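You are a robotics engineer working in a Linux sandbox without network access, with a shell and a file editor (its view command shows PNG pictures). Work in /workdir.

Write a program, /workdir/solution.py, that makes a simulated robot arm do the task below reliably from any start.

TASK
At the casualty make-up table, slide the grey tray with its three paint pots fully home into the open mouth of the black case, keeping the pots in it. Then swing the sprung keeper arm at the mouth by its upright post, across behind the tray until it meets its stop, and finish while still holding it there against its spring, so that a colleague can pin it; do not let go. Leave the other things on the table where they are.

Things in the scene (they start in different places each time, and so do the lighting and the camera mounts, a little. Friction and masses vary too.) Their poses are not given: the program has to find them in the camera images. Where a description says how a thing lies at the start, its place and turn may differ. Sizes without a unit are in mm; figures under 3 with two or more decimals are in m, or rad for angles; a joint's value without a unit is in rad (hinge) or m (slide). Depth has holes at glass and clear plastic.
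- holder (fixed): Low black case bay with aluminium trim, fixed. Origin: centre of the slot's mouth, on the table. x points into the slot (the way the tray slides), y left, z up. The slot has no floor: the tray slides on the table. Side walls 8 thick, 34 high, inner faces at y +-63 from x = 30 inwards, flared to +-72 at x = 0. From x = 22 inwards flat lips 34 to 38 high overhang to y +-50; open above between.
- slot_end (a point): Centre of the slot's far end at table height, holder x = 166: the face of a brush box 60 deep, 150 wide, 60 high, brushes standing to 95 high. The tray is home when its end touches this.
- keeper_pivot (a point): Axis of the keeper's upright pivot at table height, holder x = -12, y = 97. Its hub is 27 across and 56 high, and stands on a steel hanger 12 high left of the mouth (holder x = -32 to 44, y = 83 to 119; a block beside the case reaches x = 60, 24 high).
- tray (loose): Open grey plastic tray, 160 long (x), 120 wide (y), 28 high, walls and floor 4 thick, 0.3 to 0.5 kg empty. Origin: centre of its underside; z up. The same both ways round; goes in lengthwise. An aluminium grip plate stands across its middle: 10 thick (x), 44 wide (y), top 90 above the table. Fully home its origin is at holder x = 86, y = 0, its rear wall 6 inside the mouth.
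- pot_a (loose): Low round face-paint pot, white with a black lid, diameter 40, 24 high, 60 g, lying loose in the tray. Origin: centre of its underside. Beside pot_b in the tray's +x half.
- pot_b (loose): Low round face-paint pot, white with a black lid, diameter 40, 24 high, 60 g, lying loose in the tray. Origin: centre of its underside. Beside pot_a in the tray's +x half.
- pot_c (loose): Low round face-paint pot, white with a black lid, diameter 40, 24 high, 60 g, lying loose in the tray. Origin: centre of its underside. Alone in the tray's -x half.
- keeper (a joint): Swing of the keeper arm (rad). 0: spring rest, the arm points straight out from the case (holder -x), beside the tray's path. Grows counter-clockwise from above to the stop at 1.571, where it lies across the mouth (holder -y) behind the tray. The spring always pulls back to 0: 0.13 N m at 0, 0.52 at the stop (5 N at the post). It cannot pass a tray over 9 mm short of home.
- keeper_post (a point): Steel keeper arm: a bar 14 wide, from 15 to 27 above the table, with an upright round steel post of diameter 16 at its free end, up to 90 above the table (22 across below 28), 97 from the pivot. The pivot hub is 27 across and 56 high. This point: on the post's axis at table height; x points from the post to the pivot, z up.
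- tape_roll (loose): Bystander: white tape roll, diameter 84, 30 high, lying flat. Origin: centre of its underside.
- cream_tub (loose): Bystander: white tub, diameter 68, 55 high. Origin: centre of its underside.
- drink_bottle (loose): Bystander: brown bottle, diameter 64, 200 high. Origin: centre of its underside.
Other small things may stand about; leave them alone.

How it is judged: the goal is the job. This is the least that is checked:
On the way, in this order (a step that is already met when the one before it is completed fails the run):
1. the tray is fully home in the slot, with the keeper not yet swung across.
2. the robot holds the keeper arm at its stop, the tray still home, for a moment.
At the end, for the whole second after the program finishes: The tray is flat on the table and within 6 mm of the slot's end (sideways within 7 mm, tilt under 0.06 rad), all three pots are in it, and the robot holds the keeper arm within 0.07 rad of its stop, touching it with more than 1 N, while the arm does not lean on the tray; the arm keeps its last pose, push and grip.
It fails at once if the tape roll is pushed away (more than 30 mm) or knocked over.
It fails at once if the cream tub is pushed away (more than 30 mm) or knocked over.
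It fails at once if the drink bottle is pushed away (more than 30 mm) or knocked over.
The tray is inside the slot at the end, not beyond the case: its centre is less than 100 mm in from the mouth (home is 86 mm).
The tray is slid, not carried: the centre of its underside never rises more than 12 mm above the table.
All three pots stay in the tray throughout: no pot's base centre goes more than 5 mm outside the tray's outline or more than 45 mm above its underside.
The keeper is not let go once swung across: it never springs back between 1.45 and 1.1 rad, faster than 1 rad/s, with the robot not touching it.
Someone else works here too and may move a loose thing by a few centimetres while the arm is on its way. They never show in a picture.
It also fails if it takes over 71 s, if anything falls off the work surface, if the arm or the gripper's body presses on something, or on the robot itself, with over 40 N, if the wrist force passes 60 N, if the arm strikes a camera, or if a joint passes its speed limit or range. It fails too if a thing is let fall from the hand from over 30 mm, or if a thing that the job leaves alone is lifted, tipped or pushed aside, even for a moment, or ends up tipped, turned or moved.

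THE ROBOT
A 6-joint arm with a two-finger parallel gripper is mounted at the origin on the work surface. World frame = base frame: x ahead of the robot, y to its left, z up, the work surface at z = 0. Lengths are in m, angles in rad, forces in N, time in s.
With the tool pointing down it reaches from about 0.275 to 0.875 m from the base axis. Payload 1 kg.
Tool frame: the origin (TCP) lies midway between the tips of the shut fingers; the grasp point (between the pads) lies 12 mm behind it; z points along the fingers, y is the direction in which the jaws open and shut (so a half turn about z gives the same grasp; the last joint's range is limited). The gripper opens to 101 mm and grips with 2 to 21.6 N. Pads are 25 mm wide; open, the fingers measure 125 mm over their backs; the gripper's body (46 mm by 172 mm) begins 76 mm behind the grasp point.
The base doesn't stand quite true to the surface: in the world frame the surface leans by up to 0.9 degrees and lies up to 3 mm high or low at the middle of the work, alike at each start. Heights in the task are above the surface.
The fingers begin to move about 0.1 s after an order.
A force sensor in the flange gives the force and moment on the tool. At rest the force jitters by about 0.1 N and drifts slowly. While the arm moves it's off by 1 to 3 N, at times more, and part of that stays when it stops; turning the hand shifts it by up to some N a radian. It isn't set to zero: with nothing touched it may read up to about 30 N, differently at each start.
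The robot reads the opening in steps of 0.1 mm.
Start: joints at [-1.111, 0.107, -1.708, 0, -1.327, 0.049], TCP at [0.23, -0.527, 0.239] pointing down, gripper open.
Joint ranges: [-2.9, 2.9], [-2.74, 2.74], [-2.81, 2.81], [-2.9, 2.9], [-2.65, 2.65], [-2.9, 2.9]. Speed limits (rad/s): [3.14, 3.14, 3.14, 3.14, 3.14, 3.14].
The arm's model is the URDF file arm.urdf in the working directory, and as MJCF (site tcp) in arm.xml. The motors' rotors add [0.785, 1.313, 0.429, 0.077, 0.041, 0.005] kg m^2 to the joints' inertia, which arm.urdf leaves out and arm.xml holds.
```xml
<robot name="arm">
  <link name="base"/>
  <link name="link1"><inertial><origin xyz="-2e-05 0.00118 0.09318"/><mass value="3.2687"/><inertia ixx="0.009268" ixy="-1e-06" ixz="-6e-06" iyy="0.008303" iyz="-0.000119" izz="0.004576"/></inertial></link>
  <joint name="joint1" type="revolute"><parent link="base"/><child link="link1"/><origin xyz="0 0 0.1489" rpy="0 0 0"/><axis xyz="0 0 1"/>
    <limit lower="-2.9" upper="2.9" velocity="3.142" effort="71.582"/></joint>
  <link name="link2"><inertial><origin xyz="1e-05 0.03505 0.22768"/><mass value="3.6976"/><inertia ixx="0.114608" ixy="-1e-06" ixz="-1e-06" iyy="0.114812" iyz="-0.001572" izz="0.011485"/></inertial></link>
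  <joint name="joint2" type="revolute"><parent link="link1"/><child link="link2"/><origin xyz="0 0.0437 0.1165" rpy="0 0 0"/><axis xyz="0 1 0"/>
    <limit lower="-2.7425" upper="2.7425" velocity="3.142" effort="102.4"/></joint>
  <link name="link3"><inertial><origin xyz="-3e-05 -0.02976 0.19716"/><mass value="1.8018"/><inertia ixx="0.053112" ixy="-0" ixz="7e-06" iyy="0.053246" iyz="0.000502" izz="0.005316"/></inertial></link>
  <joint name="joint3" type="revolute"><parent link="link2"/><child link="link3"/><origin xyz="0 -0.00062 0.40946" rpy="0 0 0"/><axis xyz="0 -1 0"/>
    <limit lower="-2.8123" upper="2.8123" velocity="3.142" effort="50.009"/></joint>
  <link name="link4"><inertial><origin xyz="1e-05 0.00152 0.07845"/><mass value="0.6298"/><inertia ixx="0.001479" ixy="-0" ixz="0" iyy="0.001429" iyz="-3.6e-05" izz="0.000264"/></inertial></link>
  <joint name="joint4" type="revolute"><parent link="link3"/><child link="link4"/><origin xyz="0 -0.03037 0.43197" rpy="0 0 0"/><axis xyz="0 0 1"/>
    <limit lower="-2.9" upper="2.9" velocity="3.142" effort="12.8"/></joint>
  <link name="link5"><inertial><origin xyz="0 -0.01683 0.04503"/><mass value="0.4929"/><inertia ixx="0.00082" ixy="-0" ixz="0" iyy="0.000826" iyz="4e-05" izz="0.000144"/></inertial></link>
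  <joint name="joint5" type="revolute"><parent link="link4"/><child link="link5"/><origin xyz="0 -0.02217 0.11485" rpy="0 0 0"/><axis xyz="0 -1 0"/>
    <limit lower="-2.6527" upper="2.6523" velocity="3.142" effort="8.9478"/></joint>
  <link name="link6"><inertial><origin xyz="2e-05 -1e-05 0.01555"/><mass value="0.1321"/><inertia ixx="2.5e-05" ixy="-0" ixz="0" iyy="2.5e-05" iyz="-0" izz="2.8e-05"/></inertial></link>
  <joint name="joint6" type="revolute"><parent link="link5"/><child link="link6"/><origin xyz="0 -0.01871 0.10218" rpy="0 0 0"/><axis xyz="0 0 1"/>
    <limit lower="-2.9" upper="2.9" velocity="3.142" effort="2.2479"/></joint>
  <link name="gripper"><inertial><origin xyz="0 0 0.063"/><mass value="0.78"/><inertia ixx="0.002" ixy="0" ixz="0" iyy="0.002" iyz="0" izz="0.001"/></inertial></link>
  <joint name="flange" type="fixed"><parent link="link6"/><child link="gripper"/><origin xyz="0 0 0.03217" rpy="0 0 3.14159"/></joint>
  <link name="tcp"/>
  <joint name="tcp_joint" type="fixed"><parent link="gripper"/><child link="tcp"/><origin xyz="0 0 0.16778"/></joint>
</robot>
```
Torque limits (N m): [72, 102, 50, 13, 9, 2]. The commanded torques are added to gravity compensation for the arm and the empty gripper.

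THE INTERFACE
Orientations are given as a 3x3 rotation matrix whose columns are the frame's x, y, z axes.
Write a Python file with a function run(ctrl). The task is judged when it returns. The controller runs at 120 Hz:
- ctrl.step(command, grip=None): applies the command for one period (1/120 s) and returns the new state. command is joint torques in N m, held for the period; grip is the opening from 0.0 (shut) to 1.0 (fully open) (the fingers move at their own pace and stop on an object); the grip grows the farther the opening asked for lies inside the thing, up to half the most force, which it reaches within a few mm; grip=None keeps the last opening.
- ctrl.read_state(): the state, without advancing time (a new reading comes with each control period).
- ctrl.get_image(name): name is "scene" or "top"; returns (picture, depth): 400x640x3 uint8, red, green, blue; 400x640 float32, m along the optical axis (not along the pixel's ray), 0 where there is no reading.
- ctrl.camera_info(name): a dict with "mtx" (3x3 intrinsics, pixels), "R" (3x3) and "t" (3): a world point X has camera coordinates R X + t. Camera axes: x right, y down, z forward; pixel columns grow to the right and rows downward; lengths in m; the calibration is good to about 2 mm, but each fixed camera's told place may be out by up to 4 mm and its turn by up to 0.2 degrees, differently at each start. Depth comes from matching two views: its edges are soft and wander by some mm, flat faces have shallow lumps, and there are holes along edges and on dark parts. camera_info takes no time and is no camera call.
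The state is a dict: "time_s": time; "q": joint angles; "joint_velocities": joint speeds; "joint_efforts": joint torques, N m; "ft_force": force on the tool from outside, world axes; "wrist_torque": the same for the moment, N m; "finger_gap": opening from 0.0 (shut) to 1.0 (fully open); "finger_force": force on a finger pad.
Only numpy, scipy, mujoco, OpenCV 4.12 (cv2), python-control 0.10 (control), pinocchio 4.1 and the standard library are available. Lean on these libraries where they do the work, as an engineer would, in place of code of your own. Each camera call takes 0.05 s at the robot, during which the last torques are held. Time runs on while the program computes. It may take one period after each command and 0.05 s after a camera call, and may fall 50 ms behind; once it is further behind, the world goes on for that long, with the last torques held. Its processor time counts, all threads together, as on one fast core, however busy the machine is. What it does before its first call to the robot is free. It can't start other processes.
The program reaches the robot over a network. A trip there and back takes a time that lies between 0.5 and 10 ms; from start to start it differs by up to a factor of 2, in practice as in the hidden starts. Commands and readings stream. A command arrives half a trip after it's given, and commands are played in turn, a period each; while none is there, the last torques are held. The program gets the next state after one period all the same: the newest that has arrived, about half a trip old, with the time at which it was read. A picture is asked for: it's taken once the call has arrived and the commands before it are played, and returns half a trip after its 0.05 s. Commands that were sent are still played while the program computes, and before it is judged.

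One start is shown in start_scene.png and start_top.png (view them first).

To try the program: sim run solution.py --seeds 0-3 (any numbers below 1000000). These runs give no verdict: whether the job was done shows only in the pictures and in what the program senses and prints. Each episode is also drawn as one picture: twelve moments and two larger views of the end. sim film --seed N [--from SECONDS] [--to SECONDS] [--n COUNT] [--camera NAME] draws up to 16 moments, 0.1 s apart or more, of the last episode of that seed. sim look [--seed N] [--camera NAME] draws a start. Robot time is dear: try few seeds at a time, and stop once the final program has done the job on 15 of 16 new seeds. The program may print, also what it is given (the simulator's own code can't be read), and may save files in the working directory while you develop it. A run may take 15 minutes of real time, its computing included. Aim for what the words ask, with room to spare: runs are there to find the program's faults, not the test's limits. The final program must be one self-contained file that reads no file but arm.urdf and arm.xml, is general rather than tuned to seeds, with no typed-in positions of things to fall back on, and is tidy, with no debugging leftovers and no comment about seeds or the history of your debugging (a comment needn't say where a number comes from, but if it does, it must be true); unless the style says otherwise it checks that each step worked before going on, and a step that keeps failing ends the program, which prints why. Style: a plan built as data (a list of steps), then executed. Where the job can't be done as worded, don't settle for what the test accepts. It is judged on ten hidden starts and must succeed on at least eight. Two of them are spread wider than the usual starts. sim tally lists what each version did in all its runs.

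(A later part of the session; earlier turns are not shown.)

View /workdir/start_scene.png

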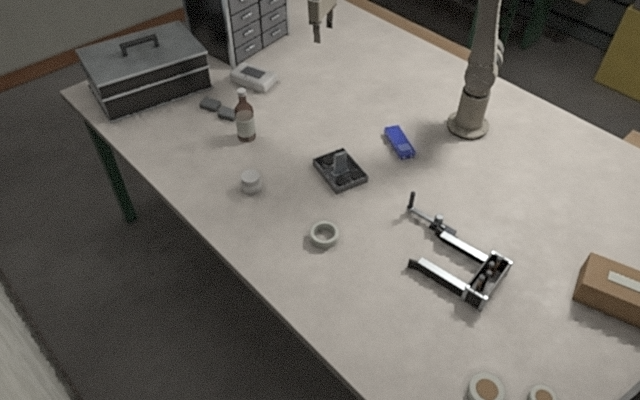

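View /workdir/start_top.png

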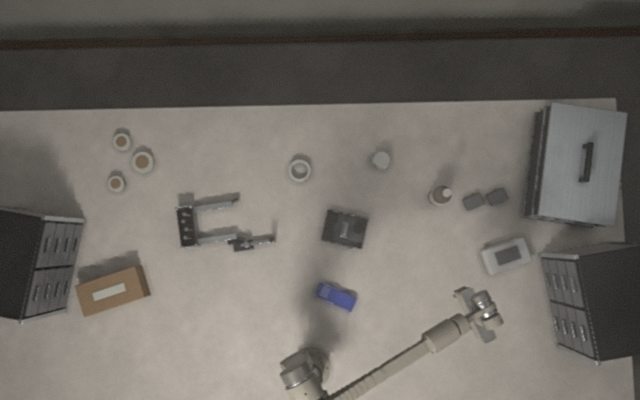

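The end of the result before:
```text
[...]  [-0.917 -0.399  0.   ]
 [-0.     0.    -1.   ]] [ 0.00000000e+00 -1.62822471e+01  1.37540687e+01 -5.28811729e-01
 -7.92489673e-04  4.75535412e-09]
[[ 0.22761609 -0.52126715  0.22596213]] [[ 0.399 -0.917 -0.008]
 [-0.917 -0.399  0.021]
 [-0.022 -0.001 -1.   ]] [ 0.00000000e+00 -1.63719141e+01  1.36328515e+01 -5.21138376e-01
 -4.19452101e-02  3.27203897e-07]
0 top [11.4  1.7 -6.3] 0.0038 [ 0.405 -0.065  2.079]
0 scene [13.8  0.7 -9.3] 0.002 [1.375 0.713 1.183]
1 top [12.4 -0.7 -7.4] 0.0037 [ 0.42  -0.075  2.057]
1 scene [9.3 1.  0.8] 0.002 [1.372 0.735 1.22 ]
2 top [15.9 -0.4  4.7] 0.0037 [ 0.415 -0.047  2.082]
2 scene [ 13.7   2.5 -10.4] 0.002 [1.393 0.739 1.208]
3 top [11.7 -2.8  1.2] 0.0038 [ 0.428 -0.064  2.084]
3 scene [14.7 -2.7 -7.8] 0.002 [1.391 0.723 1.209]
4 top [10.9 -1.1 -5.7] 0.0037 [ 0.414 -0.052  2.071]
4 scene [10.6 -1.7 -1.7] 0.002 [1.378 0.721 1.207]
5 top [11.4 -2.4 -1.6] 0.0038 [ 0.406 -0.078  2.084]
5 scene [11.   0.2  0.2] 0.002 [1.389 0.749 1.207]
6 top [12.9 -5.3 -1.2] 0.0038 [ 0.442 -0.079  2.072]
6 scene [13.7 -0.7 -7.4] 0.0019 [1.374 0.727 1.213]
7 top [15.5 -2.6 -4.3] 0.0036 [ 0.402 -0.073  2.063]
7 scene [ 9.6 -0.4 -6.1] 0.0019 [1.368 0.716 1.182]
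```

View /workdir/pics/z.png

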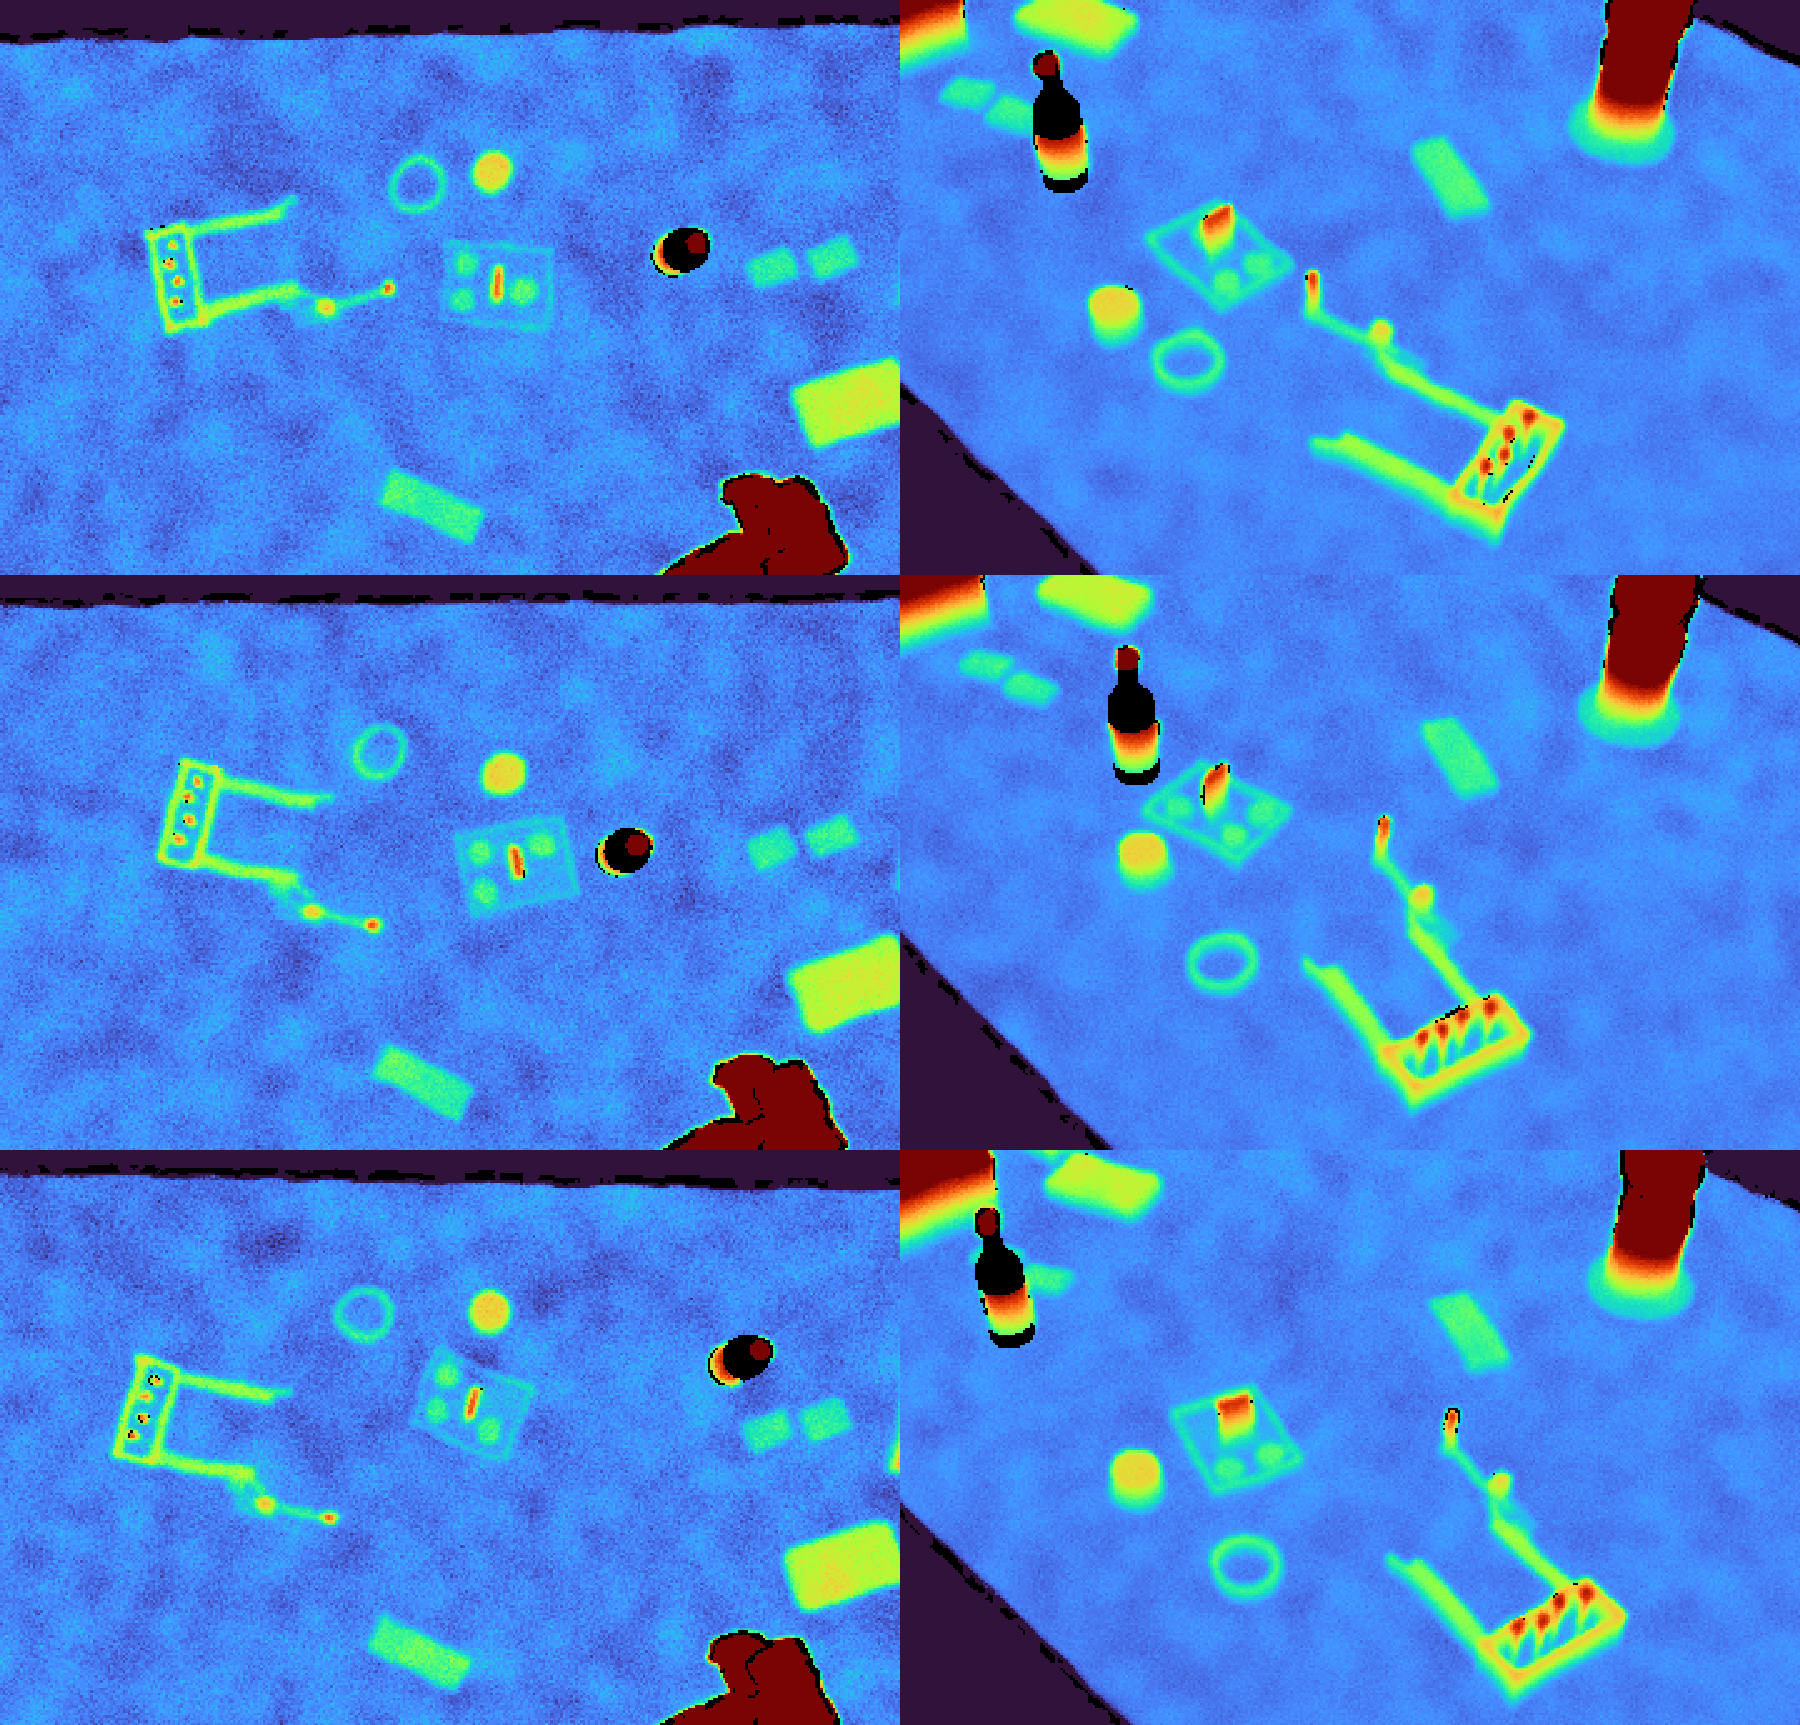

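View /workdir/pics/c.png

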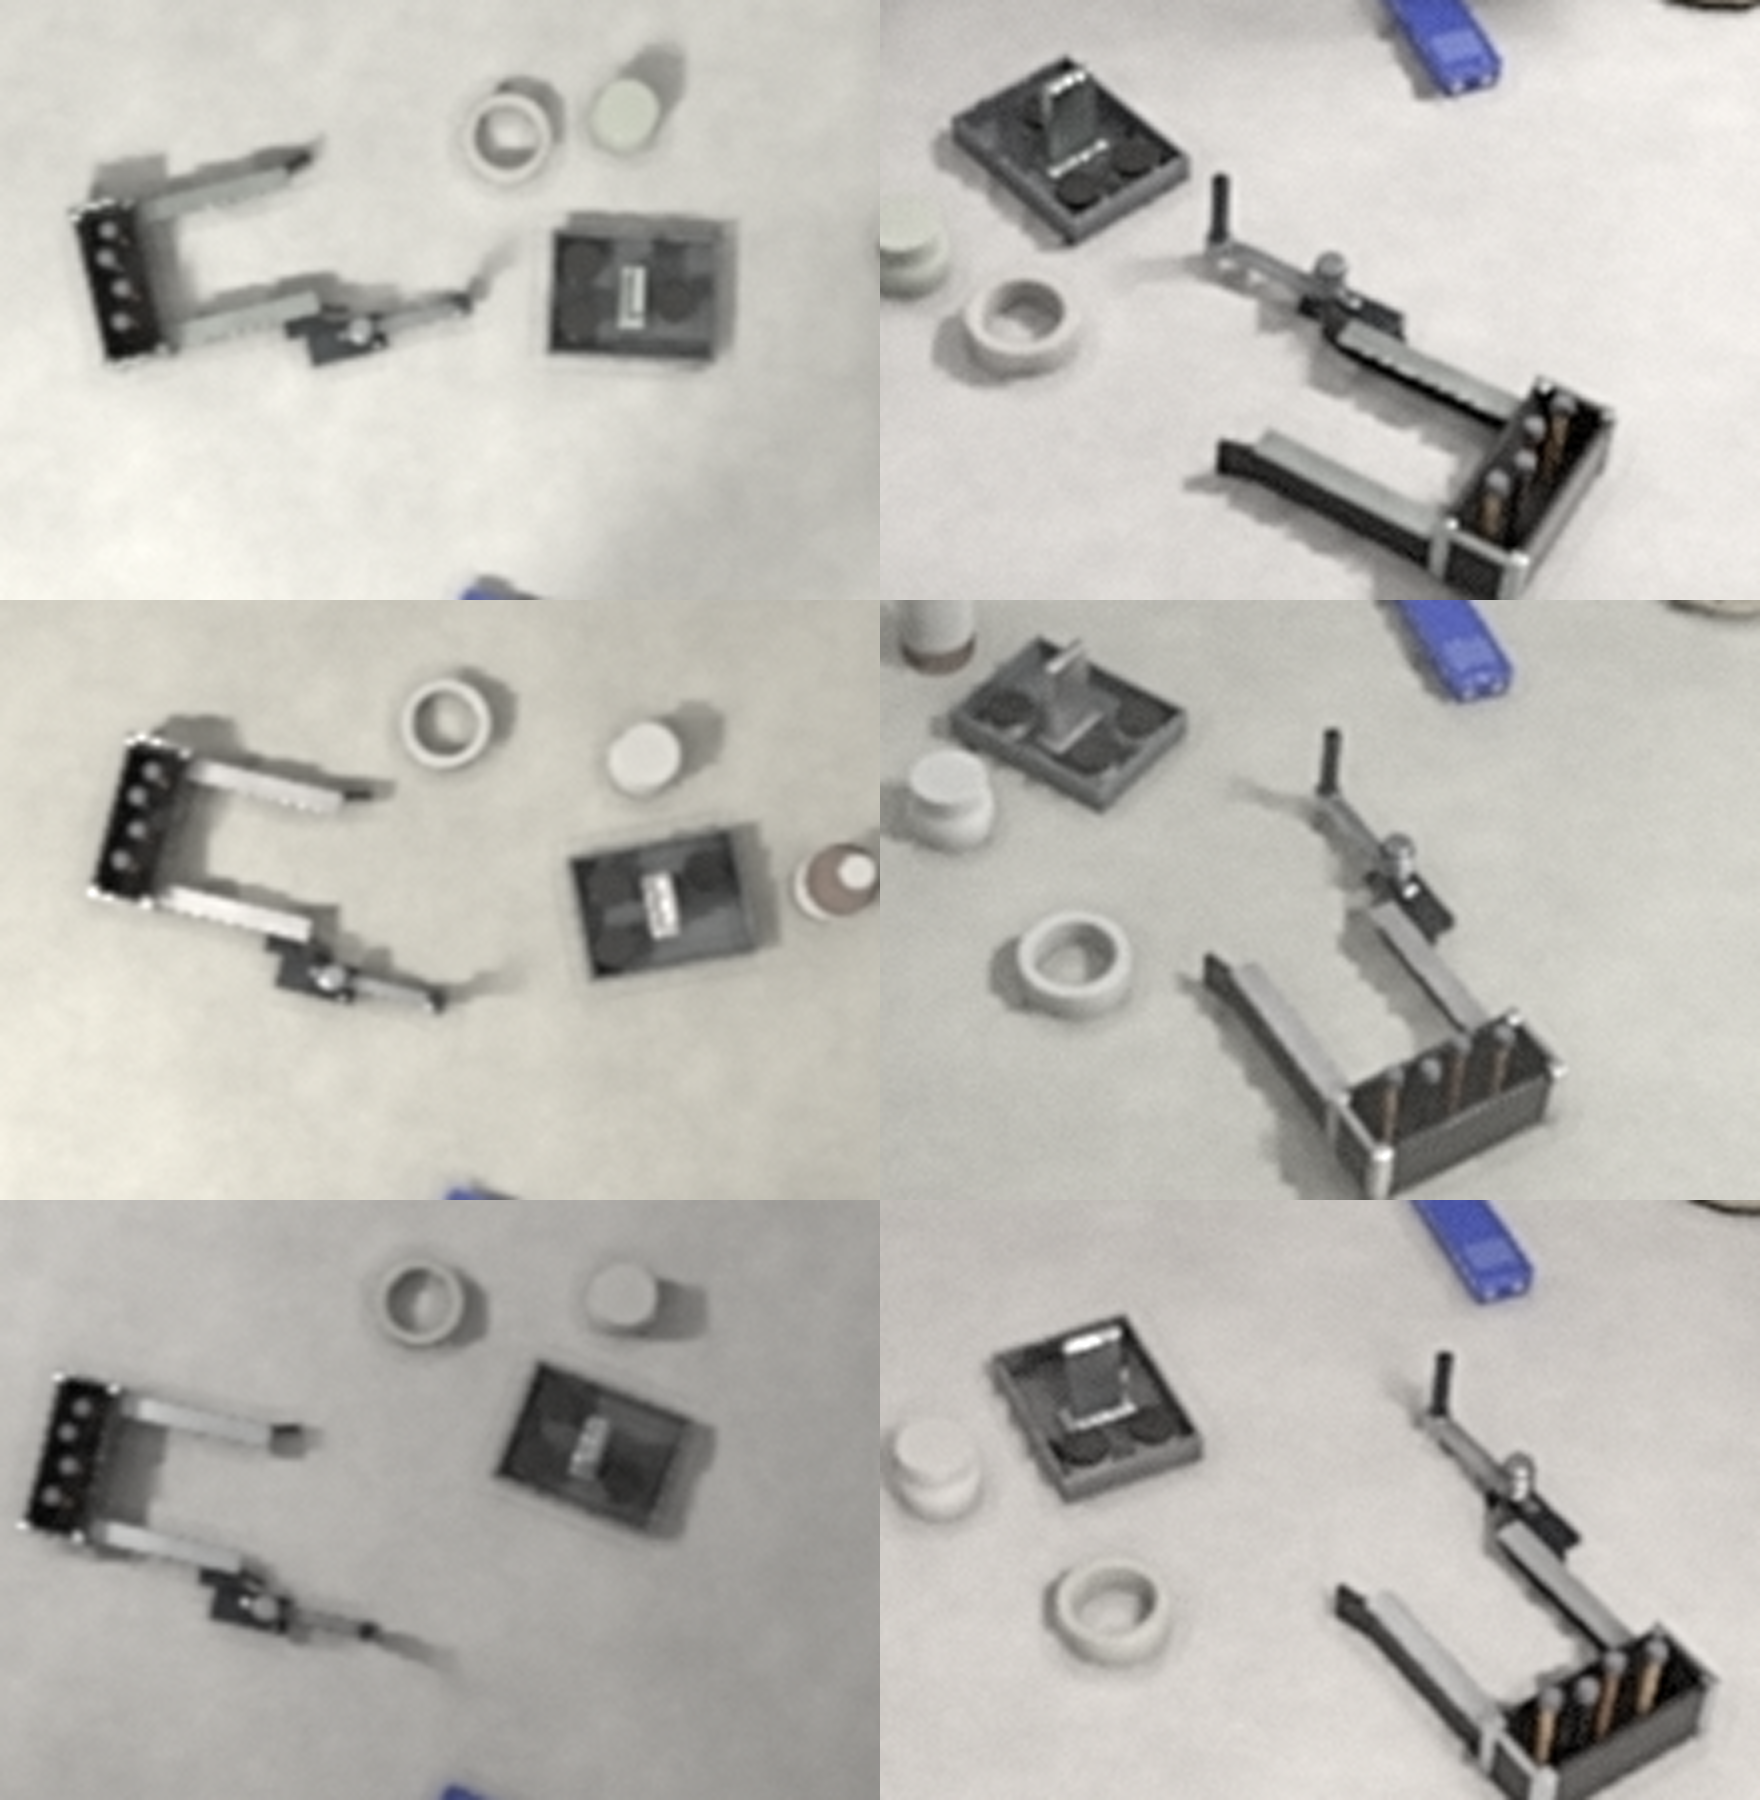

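```bash
cd /workdir; cat > sysid.py <<'E'
import numpy as np, pickle, mujoco
m=mujoco.MjModel.from_xml_path('arm.xml');d=mujoco.MjData(m)
def MM(q):
    d.qpos[:]=q;mujoco.mj_forward(m,d);M=np.zeros((6,6));mujoco.mj_fullM(m,M,d.qM);return M
def run(ctrl):
    s=ctrl.read_state();L=[];dt=1/120
    def st(qr,vr,ex=np.zeros(6),g=None,tag=0):
        nonlocal s
        M=MM(s['q']);w=9
        u=M@(w*w*(qr-s['q'])+1.4*w*(vr-s['joint_velocities']))+np.array([0,0,0,5,5,4])*(qr-s['q'])+ex
        s=ctrl.step(u,g);L.append(np.r_[s['time_s'],tag,s['q'],s['joint_velocities'],u,s['joint_efforts'],s['ft_force'],s['wrist_torque'],s['finger_gap'],s['finger_force'],qr])
    def mv(a,b,T,tag):
        for i in range(int(T*120)):
            x=(i+1)*dt/T;st(a+(b-a)*(3*x*x-2*x**3),(b-a)*6*x*(1-x)/T,tag=tag)
    q0=s['q'].copy();q1=np.array([-1.111,0.0,-1.5,0,-1.64,0.05]);q2=np.array([0,0.15,-1.45,0,-1.54,0.05])
    mv(q0,q1,1.5,0);mv(q1,q2,2.5,0)
    for i in range(120):st(q2,0*q2,g=0.,tag=1)
    A=[6,8,5,1.5,1.2,.4]
    for j in range(6):
        T=4
        for i in range(T*120):
            t=i*dt;e=np.zeros(6);e[j]=A[j]*np.sin(2*np.pi*(2*t+18*t*t/2/T))
            v=np.zeros(6);v[:]=.12*np.cos(2*np.pi*t/T)*np.array([1,.6,1,1,1,2]);x=.12*T/2/np.pi*np.sin(2*np.pi*t/T)*np.array([1,.6,1,1,1,2])
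            st(q2+x,v,e,tag=10+j)
    dq=np.array([.3,-.2,.25,.4,.4,.8])
    mv(q2,q2+dq,4,2);mv(q2+dq,q2,4,2);mv(q2,q2+dq,1.2,3);mv(q2+dq,q2,1.2,3)
    for i in range(120):st(q2,0*q2,g=1.,tag=4)
    np.save('sysid.npy',np.array(L))
E
python3 -c "
import sysid,numpy as np;print(sysid.MM(np.array([0,0.15,-1.45,0,-1.54,0.05])).round(3),sysid.d.site_xpos)
import matplotlib" ; sim run sysid.py --seeds 0
```

```text
seed 0: stopped at 0.00 s: the program stopped with an error, or used up its computing time (0.0 s)
  peaks (forces smoothed over 0.04 s; joint_speed as a share of its limit): {'wrist_N': 0.0, 'joint_speed': 0.0}
  printed:
    Traceback (most recent call last):
      File "/workdir/sysid.py", line 16, in run
        mv(q0,q1,1.5,0);mv(q1,q2,2.5,0)
        ~~^^^^^^^^^^^^^
      File "/workdir/sysid.py", line 14, in mv
        x=(i+1)*dt/T;st(a+(b-a)*(3*x*x-2*x**3),(b-a)*6*x*(1-x)/T,tag=tag)
                     ~~^^^^^^^^^^^^^^^^^^^^^^^^^^^^^^^^^^^^^^^^^^^^^^^^^^
      File "/workdir/sysid.py", line 9, in st
        M=MM(s['q']);w=9
      File "/workdir/sysid.py", line 4, in MM
        d.qpos[:]=q;mujoco.mj_forward(m,d);M=np.zeros((6,6));mujoco.mj_fullM(m,M,d.qM);return M
                                                             ~~~~~~~~~~~~~~~^^^^^^^^^^
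    TypeError: mj_fullM(): incompatible function arguments. The following argument types are supported:
        1. (m: mujoco._structs.MjModel, d: mujoco._structs.MjData, dst: typing.Annotated[numpy.typing.NDArray[numpy.float64], "[m, n]", "flags.writeable", "flags.c_contiguous"]) -> None
    
    Invoked with: <mujoco._structs.MjModel object at 0x7f0ad1737d30>, array([[0., 0., 0., 0., 0., 0.],
           [0., 0., 0., 0., 0., 0.],
           [0., 0., 0., 0., 0., 0.],
           [0., 0., 0., 0., 0., 0.],
           [0., 0., 0., 0., 0., 0.],
           [0., 0., 0., 0., 0., 0.]]), array([ 1.62642856e+00,  2.72166556e+00, -7.37766801e-02,  1.22468183e+00,
           -6.28811897e-01,  8.47824970e-03,  1.13255218e-01, -3.19799008e-02,
            2.86003809e-02,  1.05474749e-01,  7.69600840e-02, -1.89380462e-03,
            6.14170493e-02,  1.67242184e-02,  5.23431958e-03,  5.59800007e-03,
           -1.40117466e-07,  2.48835391e-04, -2.93020003e-06,  2.44545376e-06,
           -1.02622808e-03])
1 run
Traceback (most recent call last):
  File "<string>", line 2, in <module>
    import sysid,numpy as np;print(sysid.MM(np.array([0,0.15,-1.45,0,-1.54,0.05])).round(3),sysid.d.site_xpos)
                                   ~~~~~~~~^^^^^^^^^^^^^^^^^^^^^^^^^^^^^^^^^^^^^^^
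  File "/workdir/sysid.py", line 4, in MM
    d.qpos[:]=q;mujoco.mj_forward(m,d);M=np.zeros((6,6));mujoco.mj_fullM(m,M,d.qM);return M
                                                         ~~~~~~~~~~~~~~~^^^^^^^^^^
TypeError: mj_fullM(): incompatible function arguments. The following argument types are supported:
    1. (m: mujoco._structs.MjModel, d: mujoco._structs.MjData, dst: typing.Annotated[numpy.typing.NDArray[numpy.float64], "[m, n]", "flags.writeable", "flags.c_contiguous"]) -> None

Invoked with: <mujoco._structs.MjModel object at 0x7f4b4ebc9fb0>, array([[0., 0., 0., 0., 0., 0.],
       [0., 0., 0., 0., 0., 0.],
       [0., 0., 0., 0., 0., 0.],
       [0., 0., 0., 0., 0., 0.],
       [0., 0., 0., 0., 0., 0.],
       [0., 0., 0., 0., 0., 0.]]), array([ 1.73298295e+00,  2.99860529e+00, -7.05600475e-02,  1.18041953e+00,
       -7.45150612e-01,  5.75771655e-03,  1.15260563e-01, -3.06178059e-02,
        3.33588815e-02,  1.16414578e-01,  7.69600840e-02, -2.41119240e-04,
        3.92860029e-02,  3.82995438e-02,  5.39804335e-03,  5.59800007e-03,
       -1.39781315e-07,  3.19733923e-05, -1.59772413e-07, -3.20805840e-07,
       -1.02638784e-03])
```

```bash
cd /workdir; sed -i 's/mj_fullM(m,M,d.qM)/mj_fullM(m,d,M)/' sysid.py; python3 -c "
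import sysid,numpy as np;print(sysid.MM(np.array([0,0.15,-1.45,0,-1.54,0.05])).round(3),sysid.d.site_xpos)
import matplotlib" ; sim run sysid.py --seeds 0
```

```text
[[ 1.733e+00 -7.100e-02  6.000e-03  1.160e-01  5.000e-03 -1.000e-03]
 [-7.100e-02  2.999e+00 -7.450e-01  3.300e-02  3.800e-02 -0.000e+00]
 [ 6.000e-03 -7.450e-01  1.180e+00 -3.100e-02  3.900e-02 -0.000e+00]
 [ 1.160e-01  3.300e-02 -3.100e-02  1.150e-01 -0.000e+00  0.000e+00]
 [ 5.000e-03  3.800e-02  3.900e-02 -0.000e+00  7.700e-02 -0.000e+00]
 [-1.000e-03 -0.000e+00 -0.000e+00  0.000e+00 -0.000e+00  6.000e-03]] [[ 0.60825696 -0.02817     0.35216571]]
seed 0: stopped at 25.65 s: joint 6 passed its speed limit (25.65 s)
  peaks (forces smoothed over 0.04 s; joint_speed as a share of its limit): {'wrist_N': 3.11, 'joint_speed': 1.15}
seed 0 drawn, picture: /workdir/pics/film_10_0.png
1 run
```

```bash
cd /workdir; sed -i 's/1.2,.4\]/1.2,.12]/; s/^    dq=np/    np.save("sysid.npy",np.array(L))\n    dq=np/; s/^        T=4/        T=4;np.save("sysid.npy",np.array(L))/' sysid.py;  sim run sysid.py --seeds 0; cat > p.py <<'E'
import numpy as np,matplotlib;matplotlib.use('Agg');import matplotlib.pyplot as P
L=np.load('sysid.npy');t=L[:,0];tag=L[:,1];q=L[:,2:8];v=L[:,8:14];u=L[:,14:20];ef=L[:,20:26];F=L[:,26:29];qr=L[:,34:40]
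print(np.unique(np.diff(t).round(4),return_counts=True))
f,a=P.subplots(7,3,figsize=(20,16))
for j in range(6):
    a[j,0].plot(t,v[:,j],lw=.6);a[j,0].plot(t,(qr-q)[:,j]*5)
    k=(tag==2)|(tag==3);a[j,1].plot(v[k,j],u[k,j],'.',ms=2);a[j,1].grid()
    k=tag==10+j;w=np.fft.rfftfreq(k.sum(),1/120);U=np.fft.rfft(u[k,j]);V=np.fft.rfft(v[k,j]);b=(w>1.8)&(w<20)
    H=V[b]/U[b]*2j*np.pi*w[b];a[j,2].semilogy(w[b],abs(H));a[j,2].twinx().plot(w[b],np.degrees(np.angle(H)),'r.');a[j,2].grid()
a[6,0].plot(t,F);a[6,1].plot(t,L[:,32]);a[6,2].plot(t,L[:,33])
P.tight_layout();P.savefig('pics/p.png',dpi=90)
E
python3 p.py
```

View /workdir/pics/p.png

```text
seed 0: ran (41.71 s)
  peaks (forces smoothed over 0.04 s; joint_speed as a share of its limit): {'wrist_N': 3.11, 'joint_speed': 0.34}
seed 0 drawn, picture: /workdir/pics/film_11_0.png
1 run
(array([0.0083, 0.0084]), array([3231, 1616]))
```

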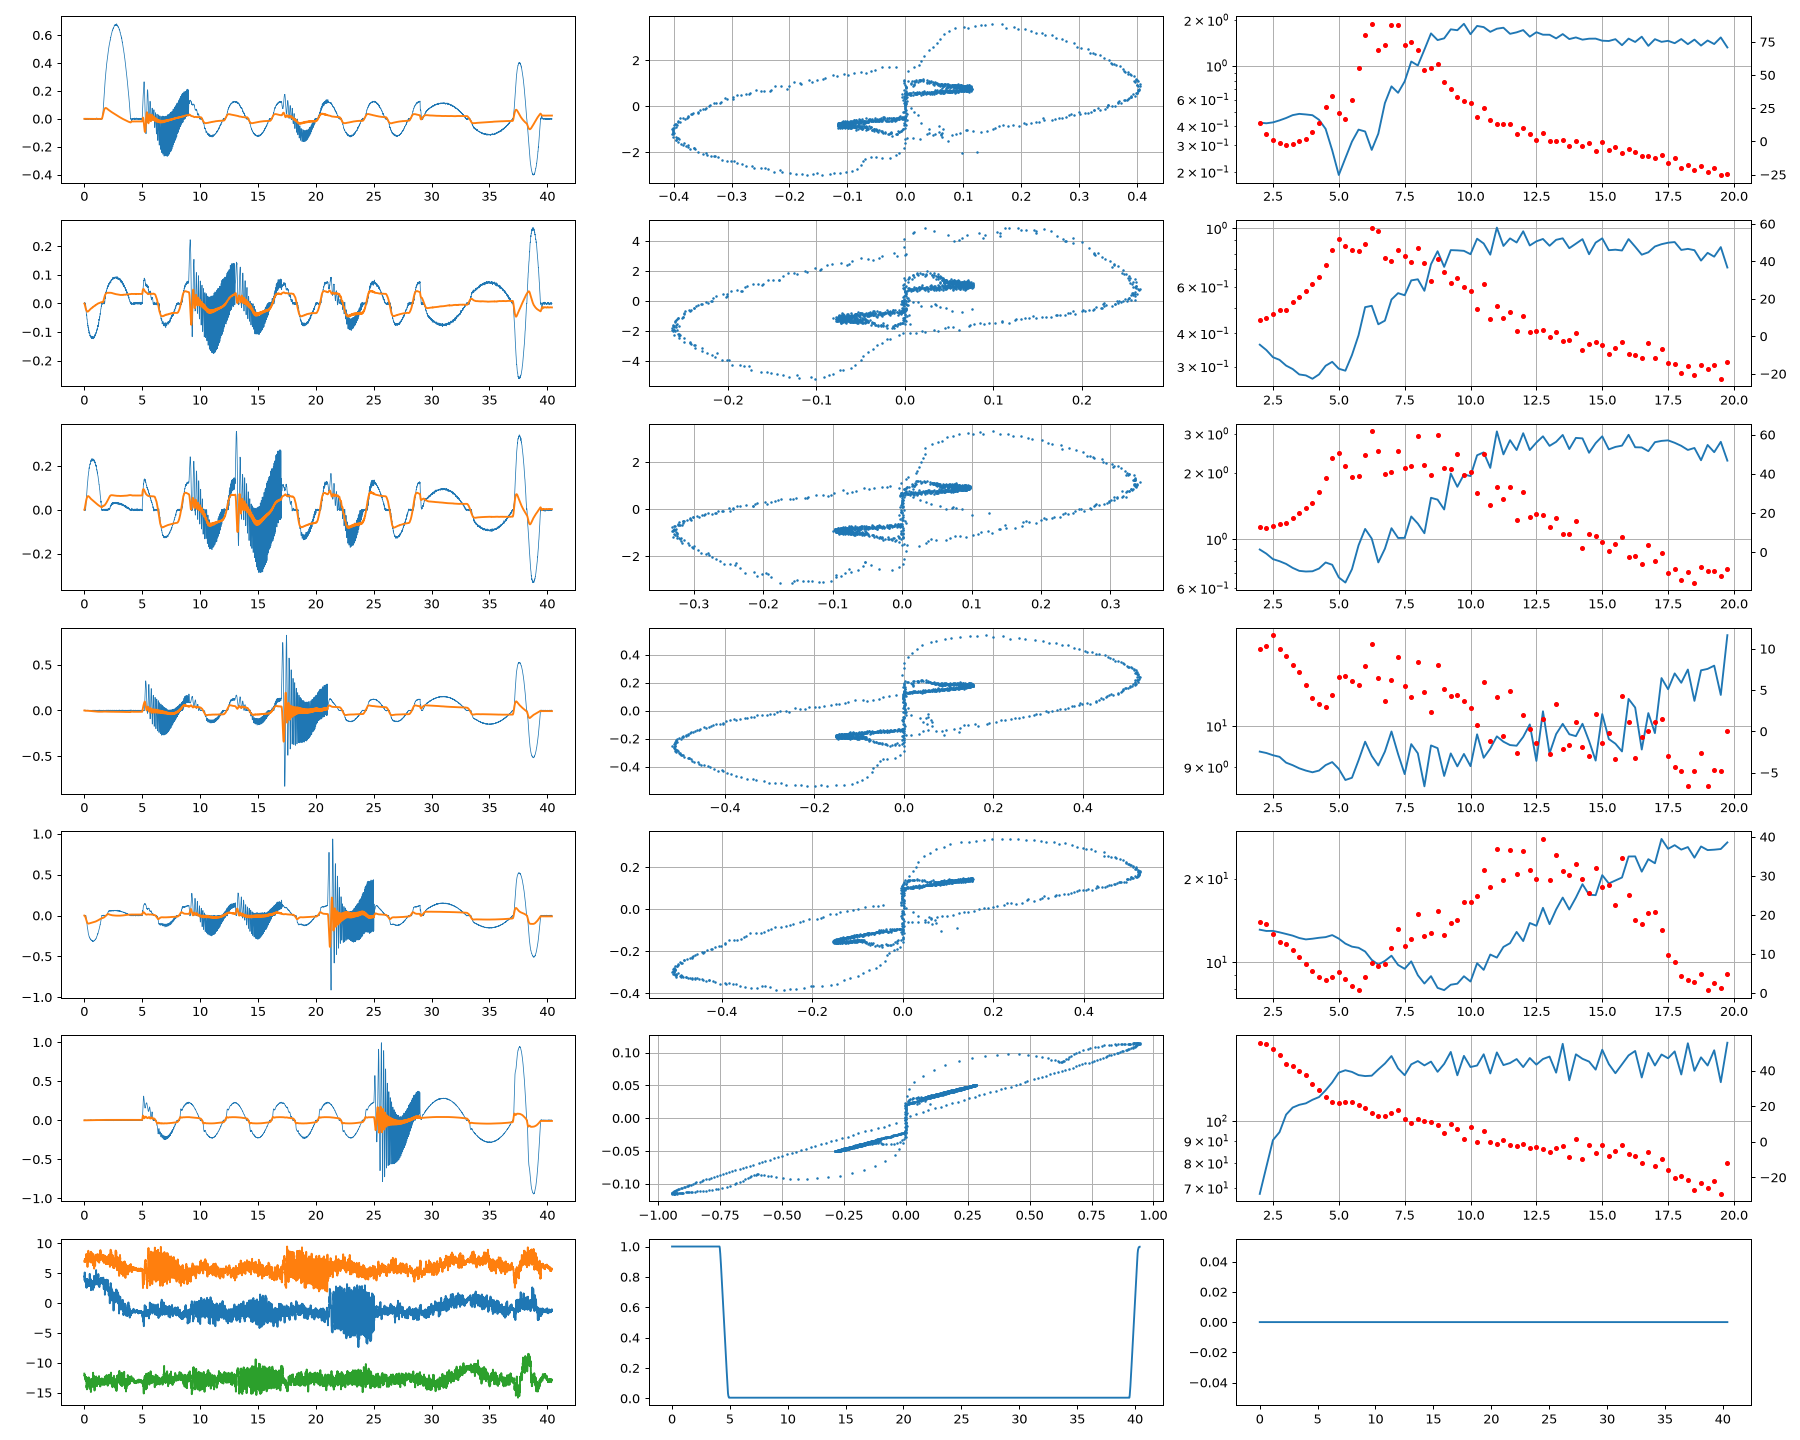

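```bash
cd /workdir; cat > p.py <<'E'
import numpy as np,matplotlib;matplotlib.use('Agg');import matplotlib.pyplot as P
L=np.load('sysid.npy');t=L[:,0];tag=L[:,1];q=L[:,2:8];v=L[:,8:14];u=L[:,14:20];ef=L[:,20:26];F=L[:,26:29];qr=L[:,34:40]
f,a=P.subplots(6,3,figsize=(20,16))
dq=np.gradient(q,1/120,axis=0)
for j in range(6):
    k=tag==10+j;w=np.fft.rfftfreq(k.sum(),1/120);U=np.fft.rfft(u[k,j]);V=np.fft.rfft(v[k,j]);b=(w>1.8)&(w<20);Q=np.fft.rfft(dq[k,j])
    for c,H in enumerate((Q[b]/U[b]*2j*np.pi*w[b],Q[b]/V[b])):
        a[j,c].semilogy(w[b],abs(H));a[j,c].twinx().plot(w[b],np.degrees(np.angle(H)),'r.');a[j,c].grid()
    a[j,2].plot(t,np.cumsum(v[:,j])/120-(q[:,j]-q[0,j])-v[:,j]/240); a[j,2].twinx().plot(t,ef[:,j],'r',lw=.3)
P.tight_layout();P.savefig('pics/p.png',dpi=90)
E
python3 p.py
```

View /workdir/pics/p.png

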